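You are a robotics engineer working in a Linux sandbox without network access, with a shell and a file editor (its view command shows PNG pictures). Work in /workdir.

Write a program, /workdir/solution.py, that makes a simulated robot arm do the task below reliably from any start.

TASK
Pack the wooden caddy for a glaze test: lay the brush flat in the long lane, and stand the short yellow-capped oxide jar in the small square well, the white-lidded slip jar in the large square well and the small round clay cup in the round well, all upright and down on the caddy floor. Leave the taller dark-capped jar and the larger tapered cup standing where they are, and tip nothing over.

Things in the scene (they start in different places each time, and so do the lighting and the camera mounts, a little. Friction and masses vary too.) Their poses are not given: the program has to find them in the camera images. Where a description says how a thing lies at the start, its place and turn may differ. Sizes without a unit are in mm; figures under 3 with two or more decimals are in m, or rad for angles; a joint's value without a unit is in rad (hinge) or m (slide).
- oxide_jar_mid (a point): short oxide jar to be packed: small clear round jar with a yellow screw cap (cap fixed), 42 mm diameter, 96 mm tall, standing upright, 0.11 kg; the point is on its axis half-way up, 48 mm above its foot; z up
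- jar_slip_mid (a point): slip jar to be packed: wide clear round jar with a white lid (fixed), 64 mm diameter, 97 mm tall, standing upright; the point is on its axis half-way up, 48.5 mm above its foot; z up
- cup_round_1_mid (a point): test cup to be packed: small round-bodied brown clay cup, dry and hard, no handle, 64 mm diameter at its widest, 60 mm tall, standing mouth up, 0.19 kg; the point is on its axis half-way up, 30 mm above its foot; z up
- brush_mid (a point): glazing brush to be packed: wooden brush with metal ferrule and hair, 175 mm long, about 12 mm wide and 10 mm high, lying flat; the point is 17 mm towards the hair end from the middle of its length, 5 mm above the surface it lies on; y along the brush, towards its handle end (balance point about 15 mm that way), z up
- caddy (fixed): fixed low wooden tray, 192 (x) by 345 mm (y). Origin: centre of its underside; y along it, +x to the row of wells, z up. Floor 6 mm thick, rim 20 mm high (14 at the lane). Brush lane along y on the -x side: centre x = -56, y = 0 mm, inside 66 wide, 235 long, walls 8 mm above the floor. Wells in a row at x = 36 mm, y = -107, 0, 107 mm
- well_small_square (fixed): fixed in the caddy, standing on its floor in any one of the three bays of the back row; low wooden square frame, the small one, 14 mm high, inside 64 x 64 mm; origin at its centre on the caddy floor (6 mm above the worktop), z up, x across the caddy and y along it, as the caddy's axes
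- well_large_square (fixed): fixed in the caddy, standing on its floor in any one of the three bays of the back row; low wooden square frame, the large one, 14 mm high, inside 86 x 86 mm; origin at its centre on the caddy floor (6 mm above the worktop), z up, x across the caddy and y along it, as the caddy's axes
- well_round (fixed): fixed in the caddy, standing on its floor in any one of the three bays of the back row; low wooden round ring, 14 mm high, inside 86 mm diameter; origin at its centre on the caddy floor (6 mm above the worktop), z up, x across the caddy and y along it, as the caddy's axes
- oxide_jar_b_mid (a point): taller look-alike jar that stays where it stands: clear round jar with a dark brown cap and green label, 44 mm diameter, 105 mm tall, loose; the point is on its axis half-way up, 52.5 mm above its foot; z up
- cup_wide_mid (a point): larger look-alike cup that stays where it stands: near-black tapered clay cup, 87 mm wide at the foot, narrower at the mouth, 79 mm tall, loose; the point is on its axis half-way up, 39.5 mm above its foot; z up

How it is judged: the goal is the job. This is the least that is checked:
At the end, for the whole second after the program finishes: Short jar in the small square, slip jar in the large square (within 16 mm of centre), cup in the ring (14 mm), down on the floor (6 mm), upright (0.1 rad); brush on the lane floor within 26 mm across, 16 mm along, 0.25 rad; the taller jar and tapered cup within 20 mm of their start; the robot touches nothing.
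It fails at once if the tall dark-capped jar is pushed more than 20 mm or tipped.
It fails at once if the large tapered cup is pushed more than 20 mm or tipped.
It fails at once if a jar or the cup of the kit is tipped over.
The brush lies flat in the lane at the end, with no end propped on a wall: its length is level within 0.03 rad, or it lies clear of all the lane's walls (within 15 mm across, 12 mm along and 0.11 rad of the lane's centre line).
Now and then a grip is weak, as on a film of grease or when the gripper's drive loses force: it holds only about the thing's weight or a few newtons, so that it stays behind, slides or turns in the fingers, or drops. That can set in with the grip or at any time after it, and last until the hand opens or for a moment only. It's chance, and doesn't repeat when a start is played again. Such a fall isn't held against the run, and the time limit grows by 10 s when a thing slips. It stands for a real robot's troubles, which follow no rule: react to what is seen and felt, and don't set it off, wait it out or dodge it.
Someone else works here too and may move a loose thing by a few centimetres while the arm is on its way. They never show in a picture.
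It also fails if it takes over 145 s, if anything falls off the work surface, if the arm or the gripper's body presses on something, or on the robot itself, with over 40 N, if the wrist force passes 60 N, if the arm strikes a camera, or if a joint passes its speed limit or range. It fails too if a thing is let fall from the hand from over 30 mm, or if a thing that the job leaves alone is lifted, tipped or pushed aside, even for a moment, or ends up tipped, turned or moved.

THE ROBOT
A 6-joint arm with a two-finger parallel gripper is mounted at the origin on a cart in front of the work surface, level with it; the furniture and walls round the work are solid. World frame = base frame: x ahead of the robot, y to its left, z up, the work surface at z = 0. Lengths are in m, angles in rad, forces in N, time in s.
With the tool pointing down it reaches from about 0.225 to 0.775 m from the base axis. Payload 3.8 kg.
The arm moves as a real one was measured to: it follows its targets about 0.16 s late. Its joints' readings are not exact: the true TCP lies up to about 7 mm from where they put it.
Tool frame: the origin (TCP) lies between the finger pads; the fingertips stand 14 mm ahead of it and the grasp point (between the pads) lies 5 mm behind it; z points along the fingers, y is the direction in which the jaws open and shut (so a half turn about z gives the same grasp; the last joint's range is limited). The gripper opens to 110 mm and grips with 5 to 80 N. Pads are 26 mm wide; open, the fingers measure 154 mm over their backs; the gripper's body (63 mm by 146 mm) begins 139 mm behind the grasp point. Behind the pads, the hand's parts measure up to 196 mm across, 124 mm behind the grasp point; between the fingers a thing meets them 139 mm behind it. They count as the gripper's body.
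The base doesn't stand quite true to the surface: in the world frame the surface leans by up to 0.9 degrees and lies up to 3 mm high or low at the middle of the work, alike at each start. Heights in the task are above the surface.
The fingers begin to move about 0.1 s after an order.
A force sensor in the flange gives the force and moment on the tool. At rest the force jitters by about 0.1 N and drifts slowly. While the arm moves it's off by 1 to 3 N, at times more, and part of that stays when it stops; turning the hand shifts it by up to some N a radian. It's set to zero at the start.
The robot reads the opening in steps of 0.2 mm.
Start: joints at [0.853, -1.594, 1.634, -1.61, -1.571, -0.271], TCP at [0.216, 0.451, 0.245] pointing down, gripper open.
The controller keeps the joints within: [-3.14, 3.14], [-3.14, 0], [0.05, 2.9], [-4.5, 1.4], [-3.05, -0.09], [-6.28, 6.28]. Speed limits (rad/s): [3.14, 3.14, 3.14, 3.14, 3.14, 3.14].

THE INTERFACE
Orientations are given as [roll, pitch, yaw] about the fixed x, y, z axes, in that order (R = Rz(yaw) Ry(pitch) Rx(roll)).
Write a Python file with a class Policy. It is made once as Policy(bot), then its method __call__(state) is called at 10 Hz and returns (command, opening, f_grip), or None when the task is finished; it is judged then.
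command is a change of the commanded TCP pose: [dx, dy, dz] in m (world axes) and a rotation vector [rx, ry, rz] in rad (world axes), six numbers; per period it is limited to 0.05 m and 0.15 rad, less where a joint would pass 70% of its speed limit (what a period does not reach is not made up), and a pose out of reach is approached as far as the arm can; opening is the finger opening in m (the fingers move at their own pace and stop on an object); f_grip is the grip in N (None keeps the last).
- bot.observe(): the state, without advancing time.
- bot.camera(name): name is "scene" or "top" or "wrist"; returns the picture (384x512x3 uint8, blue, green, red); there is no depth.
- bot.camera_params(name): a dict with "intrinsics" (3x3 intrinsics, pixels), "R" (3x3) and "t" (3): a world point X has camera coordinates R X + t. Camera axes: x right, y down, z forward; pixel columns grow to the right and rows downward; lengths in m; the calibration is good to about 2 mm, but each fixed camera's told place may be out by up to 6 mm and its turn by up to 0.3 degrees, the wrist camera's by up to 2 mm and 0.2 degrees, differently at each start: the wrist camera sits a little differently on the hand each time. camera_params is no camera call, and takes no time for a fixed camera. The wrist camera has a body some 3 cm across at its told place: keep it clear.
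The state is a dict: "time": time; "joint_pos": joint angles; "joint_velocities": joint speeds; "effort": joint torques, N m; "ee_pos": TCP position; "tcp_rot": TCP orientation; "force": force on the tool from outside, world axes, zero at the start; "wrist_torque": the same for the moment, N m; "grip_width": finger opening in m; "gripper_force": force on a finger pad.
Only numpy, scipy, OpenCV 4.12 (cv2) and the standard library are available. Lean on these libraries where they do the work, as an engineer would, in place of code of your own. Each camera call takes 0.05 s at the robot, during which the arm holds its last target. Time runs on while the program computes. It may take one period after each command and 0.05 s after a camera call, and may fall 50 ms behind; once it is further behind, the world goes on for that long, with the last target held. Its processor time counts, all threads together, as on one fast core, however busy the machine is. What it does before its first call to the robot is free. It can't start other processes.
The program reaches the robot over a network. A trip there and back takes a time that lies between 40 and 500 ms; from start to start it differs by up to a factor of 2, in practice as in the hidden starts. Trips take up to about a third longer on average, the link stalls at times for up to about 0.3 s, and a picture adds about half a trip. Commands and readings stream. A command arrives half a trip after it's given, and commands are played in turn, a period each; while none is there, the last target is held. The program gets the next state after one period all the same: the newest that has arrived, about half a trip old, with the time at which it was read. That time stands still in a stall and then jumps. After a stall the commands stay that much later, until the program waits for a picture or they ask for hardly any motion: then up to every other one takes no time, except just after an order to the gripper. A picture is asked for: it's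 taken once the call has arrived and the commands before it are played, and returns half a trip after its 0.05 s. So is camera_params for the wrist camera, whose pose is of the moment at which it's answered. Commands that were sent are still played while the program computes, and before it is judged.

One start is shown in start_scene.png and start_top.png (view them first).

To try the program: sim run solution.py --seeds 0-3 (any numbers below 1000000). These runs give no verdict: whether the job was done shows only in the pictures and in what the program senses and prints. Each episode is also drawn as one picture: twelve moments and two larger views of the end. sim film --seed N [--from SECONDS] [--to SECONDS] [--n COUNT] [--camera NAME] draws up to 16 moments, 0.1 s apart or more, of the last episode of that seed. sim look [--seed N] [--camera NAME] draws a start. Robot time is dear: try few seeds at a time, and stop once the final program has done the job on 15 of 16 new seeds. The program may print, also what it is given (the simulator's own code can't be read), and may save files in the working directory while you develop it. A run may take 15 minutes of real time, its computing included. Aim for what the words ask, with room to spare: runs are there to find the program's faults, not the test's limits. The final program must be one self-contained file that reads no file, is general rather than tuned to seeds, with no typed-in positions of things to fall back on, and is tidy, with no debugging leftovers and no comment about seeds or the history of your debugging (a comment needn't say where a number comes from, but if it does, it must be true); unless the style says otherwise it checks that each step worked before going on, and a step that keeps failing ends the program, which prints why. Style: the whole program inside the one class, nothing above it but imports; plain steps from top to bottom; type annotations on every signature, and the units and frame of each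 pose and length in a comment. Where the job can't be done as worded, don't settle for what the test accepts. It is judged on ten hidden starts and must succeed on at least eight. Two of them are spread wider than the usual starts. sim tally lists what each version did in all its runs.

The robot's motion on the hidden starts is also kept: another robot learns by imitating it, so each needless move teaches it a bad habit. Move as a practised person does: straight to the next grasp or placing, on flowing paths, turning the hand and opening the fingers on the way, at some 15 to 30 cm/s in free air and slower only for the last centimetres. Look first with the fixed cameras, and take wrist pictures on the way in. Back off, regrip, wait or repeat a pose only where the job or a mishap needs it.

View /workdir/start_scene.png

View /workdir/start_top.png

```bash
cd /workdir; ls -la; sim --help; sim run --help; sim look --help; sim film --help; nproc; python3 -V
```

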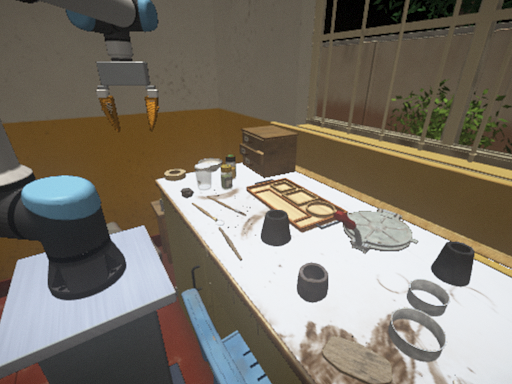

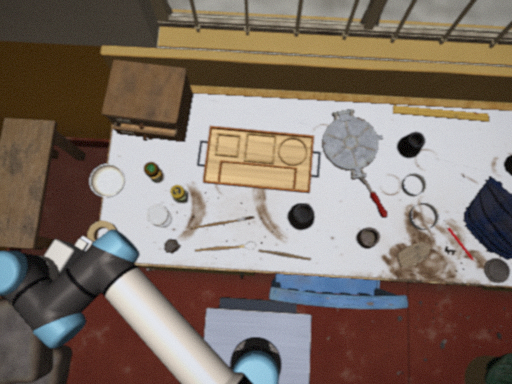

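```text
total 660
drwxr-xr-x  3 agent agent   4096 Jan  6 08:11 .
drwxr-xr-x 23 root  root    4096 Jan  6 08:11 ..
drwxr-xr-x  2 agent agent   4096 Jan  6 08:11 pics
-rw-r--r--  1 agent agent 312696 Jan  1  1970 start_scene.png
-rw-r--r--  1 agent agent 344466 Jan  1  1970 start_top.png
usage: sim [-h] {run,look,film,tally} ...

positional arguments:
  {run,look,film,tally}

options:
  -h, --help            show this help message and exit
usage: sim run [-h] [--seeds SEEDS] [--film] program

positional arguments:
  program

options:
  -h, --help     show this help message and exit
  --seeds SEEDS
  --film
usage: sim look [-h] [--seed SEED] [--camera CAMERA]

options:
  -h, --help       show this help message and exit
  --seed SEED
  --camera CAMERA
usage: sim film [-h] [--seed SEED] [--from START] [--to STOP] [--n N]
                [--camera CAMERA]

options:
  -h, --help       show this help message and exit
  --seed SEED
  --from START
  --to STOP
  --n N
  --camera CAMERA
4
Python 3.13.15
```

```bash
cd /workdir; for s in 1 2 3 4 5 6; do sim look --seed $s --camera top; done; sim look --seed 1 --camera wrist; sim look --seed 1; ls pics; sim tally
```

```text
picture: /workdir/pics/look_1.png
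picture: /workdir/pics/look_2.png
picture: /workdir/pics/look_3.png
picture: /workdir/pics/look_4.png
picture: /workdir/pics/look_5.png
picture: /workdir/pics/look_6.png
picture: /workdir/pics/look_7.png
picture: /workdir/pics/look_8.png
look_1.png
look_2.png
look_3.png
look_4.png
look_5.png
look_6.png
look_7.png
look_8.png
no runs yet
```

```bash
cd /workdir; python3 -c "
import cv2,numpy as np
I=[cv2.imread(f'pics/look_{i}.png') for i in range(1,9)]
print([i.shape for i in I])
cv2.imwrite('m.png',np.vstack([np.hstack(I[0:3]),np.hstack(I[3:6]),np.hstack(I[6:8]+[I[7]*0])]))"
```

View /workdir/m.png

```text
[(384, 512, 3), (384, 512, 3), (384, 512, 3), (384, 512, 3), (384, 512, 3), (384, 512, 3), (384, 512, 3), (384, 512, 3)]
```

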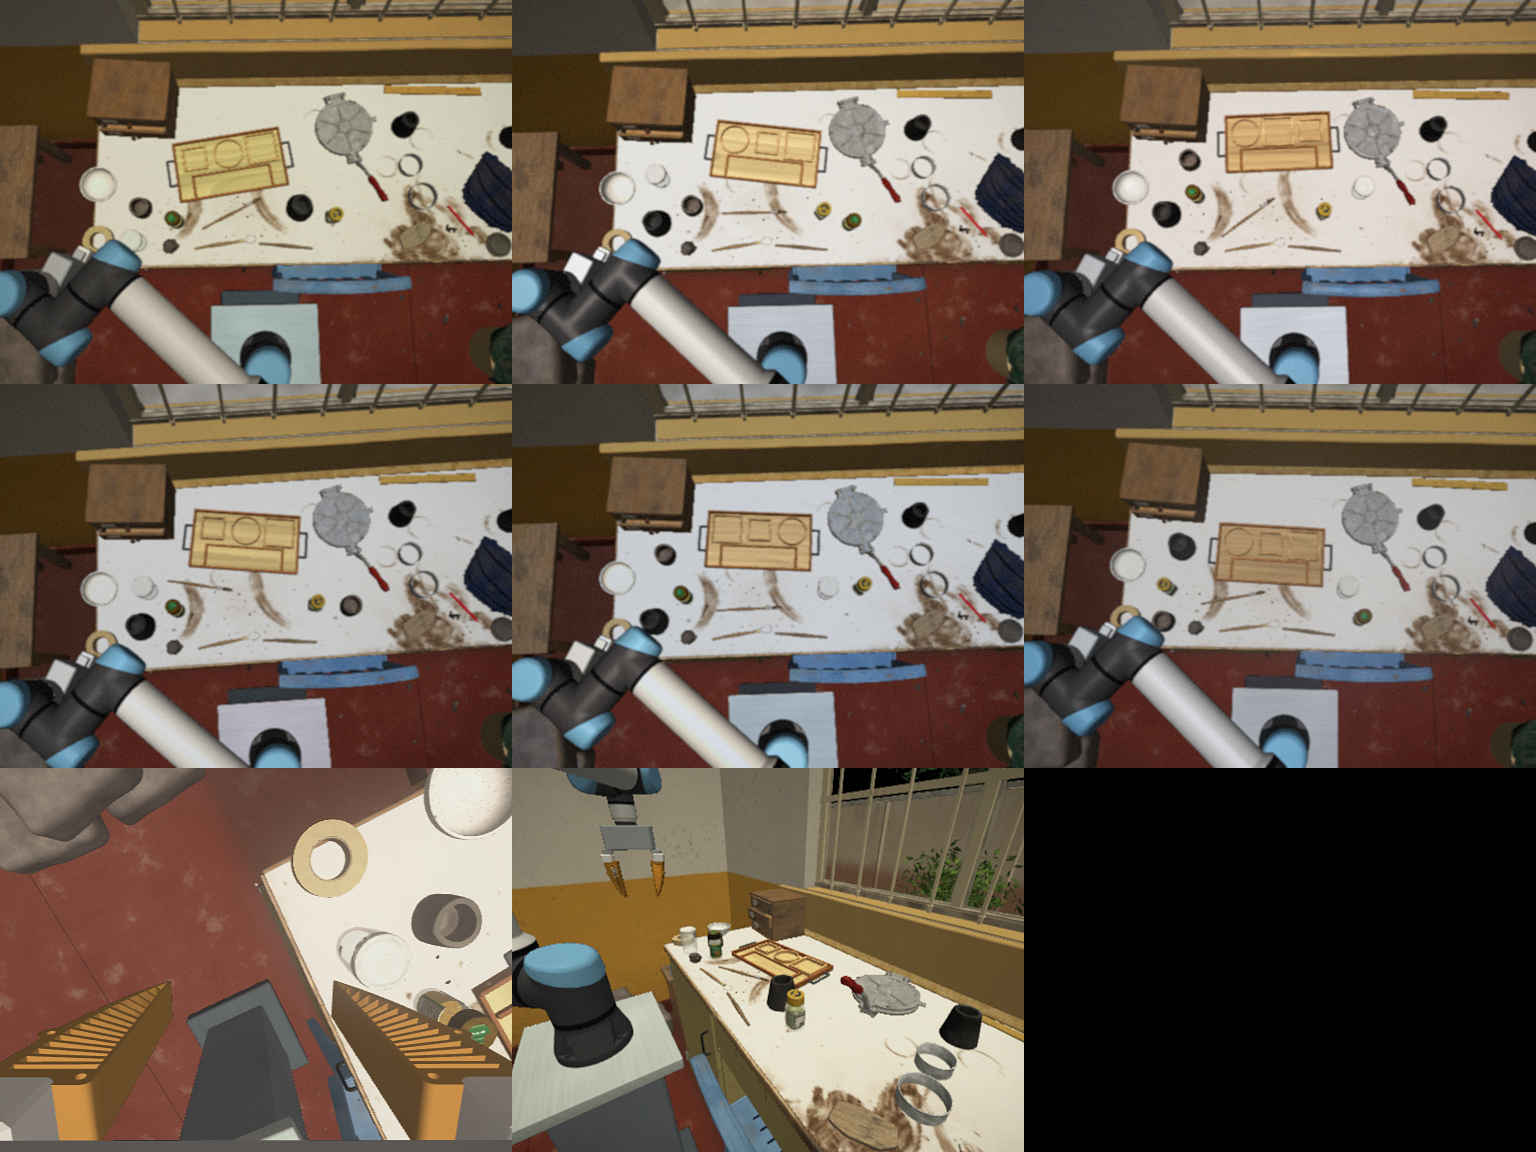

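```bash
cd /workdir; mkdir -p data; cat > probe.py <<'E'
import numpy as np, cv2, pickle, time, os
class Policy:
    def __init__(s,bot):
        s.bot=bot
    def __call__(s,st):
        d={'st':st}
        for n in ['top','scene','wrist']:
            t=s.bot.observe()['time']
            d[n]=(s.bot.camera(n),s.bot.camera_params(n))
            print(n,t,s.bot.observe()['time'])
        k=len(os.listdir('data'))
        pickle.dump(d,open(f'data/p{k}.pkl','wb'))
        np.set_printoptions(precision=4,suppress=True)
        if k==0:
            print(st)
            for n in ['top','scene','wrist']: print(n,d[n][1])
        return None
E
sim run probe.py --seeds 1; ls data
```

```text
seed 1: ran (1.84 s)
  peaks (forces smoothed over 0.04 s; joint_speed as a share of its limit): {'wrist_N': 0.03, 'joint_speed': 0.0}
  printed:
    top 0.0 0.125
    scene 0.125 0.2583
    wrist 0.2583 0.5
    {'time': 0.0, 'joint_pos': array([ 0.8527, -1.5943,  1.6338, -1.6103, -1.5708, -0.2713]), 'joint_velocities': array([-0.0002,  0.0001, -0.0005, -0.0002,  0.0012,  0.0008]), 'effort': array([ -0.1324, -23.4184, -24.5495,  -2.8051,  -0.0025,   0.0052]), 'ee_pos': array([0.216 , 0.4509, 0.2451]), 'tcp_rot': array([-3.1416,  0.    , -2.0176]), 'force': array([0., 0., 0.]), 'wrist_torque': array([0.0098, 0.0066, 0.0037]), 'gripper_force': 0.0, 'grip_width': 0.11046600000000001}
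    top {'intrinsics': array([[435.569 ,   0.    , 255.1285],
           [  0.    , 435.569 , 192.493 ],
           [  0.    ,   0.    ,   1.    ]]), 'R': array([[-0.019 , -0.9998,  0.0042],
           [-0.9837,  0.0179, -0.179 ],
           [ 0.1789, -0.0075, -0.9838]]), 't': array([0.036 , 0.4796, 1.2816])}
    scene {'intrinsics': array([[260.4544,   0.    , 261.0306],
           [  0.    , 260.4544, 190.0887],
           [  0.    ,   0.    ,   1.    ]]), 'R': array([[ 0.8301, -0.5576, -0.0063],
           [-0.2463, -0.3565, -0.9012],
           [ 0.5003,  0.7496, -0.4333]]), 't': array([-0.4098,  0.1939,  0.6026])}
    wrist {'intrinsics': array([[336.9708,   0.    , 246.8778],
           [  0.    , 336.9708, 195.5393],
           [  0.    ,   0.    ,   1.    ]]), 'R': array([[ 0.9021, -0.4314,  0.0008],
           [-0.4202, -0.8782,  0.2285],
           [-0.0979, -0.2065, -0.9735]]), 't': array([0.0043, 0.4567, 0.5717])}
1 run
p0.pkl
```

```bash
cd /workdir; rm data/*; cat > probe2.py <<'E'
import numpy as np, cv2, pickle, os
from scipy.spatial.transform import Rotation as Ro
class Policy:
    def __init__(s,bot):
        s.bot=bot; s.g=s.run(); s.log=[]
    def __call__(s,st):
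        s.st=st; s.log.append(st)
        return next(s.g,None)
    def move(s,p,yaw):
        p=np.array(p); n=int(max(np.linalg.norm(p-s.p)/0.02,abs(yaw-s.yaw)/0.08))+4
        p0,y0=s.p.copy(),s.yaw
        for i in range(1,n+1):
            u=i/n;u=u*u*(3-2*u)
            q=p0+(p-p0)*u; y=y0+(yaw-y0)*u
            c=np.r_[q-s.p,0,0,y-s.yaw]; s.p,s.yaw=q,y
            s.log[-1]['cmd']=np.r_[q,y]
            yield c,0.11,20
    def run(s):
        b=s.bot; d={'st':s.st,'w':[]}
        for n in ['top','scene','wrist']: d[n]=(b.camera(n),b.camera_params(n))
        s.p=s.st['ee_pos'].copy(); s.yaw=s.st['tcp_rot'][2]
        for p,y in [((0.40,0.28,0.2),-2.6),((0.42,0.05,0.14),-3.14),((0.58,0.05,0.16),-3.14),((0.45,-0.22,0.16),-3.5)]:
            yield from s.move(p,y)
            for i in range(4): yield np.zeros(6),0.11,20
            t0=b.observe()['time'];im=b.camera('wrist');o=b.observe();cp=b.camera_params('wrist');o2=b.observe()
            print(t0,o['time'],o2['time'],o2['ee_pos']-s.p,o2['force'])
            d['w'].append((im,cp,o2))
        d['top2']=(b.camera('top'),b.camera_params('top'))
        d['log']=s.log
        pickle.dump(d,open(f'data/w{len(os.listdir("data"))}.pkl','wb'))
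E
sim run probe2.py --seeds 1,2 || sim run probe2.py --seeds 1-2; ls data pics
```

```text
seed 1: ran (10.73 s)
  peaks (forces smoothed over 0.04 s; joint_speed as a share of its limit): {'wrist_N': 0.78, 'joint_speed': 0.17}
  printed:
    2.5083 2.6917 2.7667 [-6.62778026e-06  2.28199381e-06  7.88379430e-06] [-4.23312    -0.56867564 -0.18588506]
    4.6667 4.85 4.9333 [ 7.37120841e-07 -6.54980297e-06  9.14383671e-06] [-7.71487584e+00 -1.06141986e-03  2.44561882e-01]
    6.525 6.7 6.775 [-1.67763814e-05 -4.96679107e-06 -1.13328646e-05] [-7.55930061 -0.26243908  0.06842   ]
    8.9583 9.15 9.2333 [ 5.32848430e-06  9.51668081e-06 -8.51939837e-06] [-9.6149188   1.631471    0.20469851]
seed 2: ran (10.52 s)
  peaks (forces smoothed over 0.04 s; joint_speed as a share of its limit): {'wrist_N': 0.79, 'joint_speed': 0.17}; upsets: ['oxide_jar was moved 19 mm at 7.6 s']
  printed:
    2.5083 2.6333 2.6833 [-4.57564500e-06  2.99118044e-06  2.18277657e-05] [-1.39842846 -0.88533617 -0.14578142]
    4.5917 4.7083 4.9 [1.12942658e-05 4.20501712e-06 6.10073914e-06] [-2.06660207 -0.91082313  0.42922095]
    6.5 6.6417 6.6833 [-2.57201976e-05 -7.47773465e-07 -1.37325727e-05] [-2.96231057 -1.86849265 -0.40583817]
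    8.8833 9.0083 9.0583 [1.50895594e-05 2.65753141e-05 5.72959949e-07] [-2.78157131 -1.43859257 -0.08896936]
seed 1 drawn, picture: /workdir/pics/film_3_1.png
seed 2 drawn, picture: /workdir/pics/film_3_2.png
2 run
data:
w0.pkl
w1.pkl

pics:
film_3_1.png
film_3_2.png
look_1.png
look_2.png
look_3.png
look_4.png
look_5.png
look_6.png
look_7.png
look_8.png
```

```bash
cd /workdir; python3 -c "
import cv2,numpy as np,pickle,glob
from scipy.spatial.transform import Rotation as Ro
np.set_printoptions(precision=4,suppress=True)
for k in (0,1):
  d=pickle.load(open(f'data/w{k}.pkl','rb'))
  I=[cv2.resize(w[0],None,fx=1.6,fy=1.6,interpolation=cv2.INTER_CUBIC) for w in d['w']]
  cv2.imwrite(f'm{k}.png',np.vstack([np.hstack(I[:2]),np.hstack(I[2:])]))
  for im,cp,o in [(0,d['wrist'][1],d['st'])]+d['w']:
    Rt=Ro.from_euler('xyz',o['tcp_rot']).as_matrix()
    C=-cp['R'].T@cp['t']
    print(Rt.T@(C-o['ee_pos']),Ro.from_matrix(Rt.T@cp['R'].T).as_rotvec())
  print(cp['intrinsics'])
  for s in d['log'][:26]: print(round(s['time'],3),s['ee_pos'],s.get('cmd'),s['force'])
"
```

View /workdir/m0.png

View /workdir/m1.png

View /workdir/pics/film_3_2.png

```text
[-0.0753  0.0051 -0.2071] [-0.1804  0.1817 -1.5638]
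[-0.0753  0.0051 -0.2071] [-0.1804  0.1817 -1.5638]
[-0.0753  0.0051 -0.2071] [-0.1804  0.1817 -1.5639]
[-0.0753  0.0051 -0.2071] [-0.1803  0.1817 -1.5638]
[-0.0753  0.0051 -0.2071] [-0.1803  0.1817 -1.5638]
[[336.9708   0.     246.8778]
 [  0.     336.9708 195.5393]
 [  0.       0.       1.    ]]
0.0 [0.216  0.4509 0.2451] [ 0.2181  0.449   0.2446 -2.0241] [0. 0. 0.]
0.6 [0.216  0.4509 0.2451] [ 0.2239  0.4436  0.2432 -2.0426] [-0.0008 -0.1217  0.0945]
0.708 [0.2164 0.4506 0.245 ] [ 0.233   0.4351  0.2409 -2.0713] [-0.4234  0.2174 -0.6309]
0.808 [0.2183 0.4489 0.2446] [ 0.2448  0.4242  0.2381 -2.1086] [-0.6889  0.6782  0.2369]
0.908 [0.223  0.4445 0.2434] [ 0.2587  0.4113  0.2346 -2.1527] [-0.6495  1.838  -0.2746]
1.0 [0.2301 0.4381 0.2417] [ 0.2742  0.3968  0.2308 -2.2019] [-0.8858  0.2616  1.3121]
1.108 [0.2415 0.4276 0.2389] [ 0.2909  0.3814  0.2268 -2.2545] [-1.7569  0.9146 -0.51  ]
1.208 [0.2545 0.4156 0.2358] [ 0.308   0.3655  0.2226 -2.3088] [-0.9186  0.4579 -0.9487]
1.308 [0.2693 0.402  0.2321] [ 0.3252  0.3495  0.2183 -2.3631] [-1.8688  0.7488  1.7093]
1.408 [0.2854 0.3872 0.2282] [ 0.3418  0.3341  0.2143 -2.4157] [-0.6277  0.0561 -0.3116]
1.467 [0.2951 0.3782 0.2258] [ 0.3573  0.3196  0.2105 -2.4649] [-1.0376  0.605  -1.0855]
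1.608 [0.3191 0.356  0.22  ] [ 0.3713  0.3067  0.207  -2.509 ] [-3.1365  1.7785 -1.3803]
1.708 [0.3357 0.3405 0.2159] [ 0.383   0.2958  0.2042 -2.5463] [-3.2186 -1.3903 -0.7513]
1.8 [0.3502 0.327  0.2123] [ 0.3921  0.2873  0.2019 -2.575 ] [-3.6842  0.0443  1.1456]
1.908 [0.3657 0.3125 0.2085] [ 0.3979  0.2819  0.2005 -2.5935] [-2.2095 -0.6486  1.0887]
2.008 [0.378  0.3009 0.2055] [ 0.4   0.28  0.2  -2.6 ] [-2.8848 -1.3767 -0.6113]
2.1 [0.3871 0.2923 0.2032] None [-3.2042 -1.0741 -0.2082]
2.208 [0.3946 0.2852 0.2013] None [-2.4682 -0.6469 -0.5873]
2.308 [0.3981 0.2817 0.2004] None [-3.3184 -0.9747  0.2828]
2.408 [0.3994 0.2805 0.2001] None [-3.7505 -0.7767 -0.085 ]
2.508 [0.3998 0.2801 0.2   ] [ 0.4003  0.2771  0.1992 -2.6069] [-4.3218 -0.3071 -0.1798]
2.858 [0.4  0.28 0.2 ] [ 0.401   0.2688  0.1971 -2.6262] [-4.3577 -0.394  -0.6085]
2.967 [0.4001 0.2794 0.1998] [ 0.4021  0.2561  0.1938 -2.6562] [-4.624  -0.3691  0.0816]
3.067 [0.4003 0.2764 0.199 ] [ 0.4035  0.2397  0.1895 -2.6947] [-4.4947 -0.2588  0.3518]
3.167 [0.4009 0.2699 0.1974] [ 0.4052  0.2204  0.1844 -2.74  ] [-4.1383 -0.2543  0.3404]
3.267 [0.402  0.2592 0.1946] [ 0.407   0.199   0.1789 -2.7901] [-4.2472 -0.0419 -0.3357]
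[-0.0753  0.0051 -0.2071] [-0.1803  0.1817 -1.5638]
[-0.0753  0.0051 -0.2071] [-0.1804  0.1817 -1.5638]
[-0.0753  0.0051 -0.2071] [-0.1804  0.1817 -1.5639]
[-0.0753  0.0051 -0.2071] [-0.1803  0.1817 -1.5638]
[-0.0753  0.0051 -0.2071] [-0.1803  0.1817 -1.5638]
[[336.9708   0.     246.8778]
 [  0.     336.9708 195.5393]
 [  0.       0.       1.    ]]
0.0 [0.216  0.4509 0.2451] [ 0.2181  0.449   0.2446 -2.0241] [0. 0. 0.]
0.6 [0.216  0.4509 0.2451] [ 0.2239  0.4436  0.2432 -2.0426] [-0.0328  0.012  -0.2491]
0.7 [0.2167 0.4503 0.2449] [ 0.233   0.4351  0.2409 -2.0713] [0.2234 0.8418 0.0514]
0.808 [0.2198 0.4475 0.2442] [ 0.2448  0.4242  0.238  -2.1086] [-0.5478  0.5147  1.245 ]
0.908 [0.2258 0.4419 0.2427] [ 0.2587  0.4113  0.2346 -2.1527] [ 0.2805 -0.247  -0.0933]
1.0 [0.2341 0.4344 0.2407] [ 0.2742  0.3968  0.2308 -2.2019] [-0.7519  0.8128  0.9693]
1.1 [0.2455 0.4238 0.2379] [ 0.2909  0.3814  0.2268 -2.2545] [-0.0433 -0.5807  0.3572]
1.2 [0.2585 0.4119 0.2348] [ 0.308   0.3655  0.2225 -2.3088] [-1.7126  0.062  -0.0795]
1.308 [0.2747 0.3971 0.2309] [ 0.3252  0.3495  0.2183 -2.3631] [-0.7457 -1.4184 -0.4442]
1.4 [0.2896 0.3833 0.2272] [ 0.3418  0.3341  0.2143 -2.4157] [ 0.3956 -1.5933 -1.5651]
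1.5 [0.3064 0.3677 0.2231] [ 0.3573  0.3196  0.2105 -2.4649] [ 0.1958 -1.4374 -1.0387]
1.6 [0.3233 0.352  0.2189] [ 0.3713  0.3067  0.207  -2.509 ] [-0.3327  0.4671 -0.4271]
1.692 [0.3384 0.338  0.2152] [ 0.383   0.2958  0.2042 -2.5463] [-0.4972 -1.3758 -0.8365]
1.808 [0.3563 0.3212 0.2108] [ 0.3921  0.2873  0.2019 -2.575 ] [ 0.0721 -0.749  -1.362 ]
1.908 [0.37   0.3084 0.2074] [ 0.3979  0.2819  0.2005 -2.5935] [-1.5947 -1.7108  1.5344]
2.0 [0.3807 0.2983 0.2048] [ 0.4   0.28  0.2  -2.6 ] [-1.9275 -0.2554 -0.4578]
2.1 [0.3898 0.2897 0.2025] None [-0.522  -1.4375 -0.588 ]
2.2 [0.3957 0.2841 0.201 ] None [-1.2372 -1.0601 -0.3276]
2.308 [0.3987 0.2812 0.2003] None [-1.0287 -1.2447  0.3405]
2.4 [0.3996 0.2804 0.2001] None [-1.1895 -1.1685  0.4248]
2.508 [0.3999 0.2801 0.2   ] [ 0.4003  0.2771  0.1992 -2.6069] [-1.1063 -1.0447 -0.0562]
2.783 [0.4  0.28 0.2 ] [ 0.401   0.2688  0.1971 -2.6262] [-1.155  -0.955  -0.2507]
2.883 [0.4001 0.2791 0.1998] [ 0.4021  0.2561  0.1938 -2.6562] [-1.6846 -0.1159 -0.3027]
2.983 [0.4004 0.2752 0.1987] [ 0.4035  0.2397  0.1895 -2.6947] [-1.0354 -0.5922 -0.0383]
3.083 [0.4012 0.2671 0.1966] [ 0.4052  0.2204  0.1844 -2.74  ] [-0.7799 -0.3657  0.1051]
3.183 [0.4024 0.2548 0.1935] [ 0.407   0.199   0.1789 -2.7901] [-0.7945 -1.1203  0.7054]
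```

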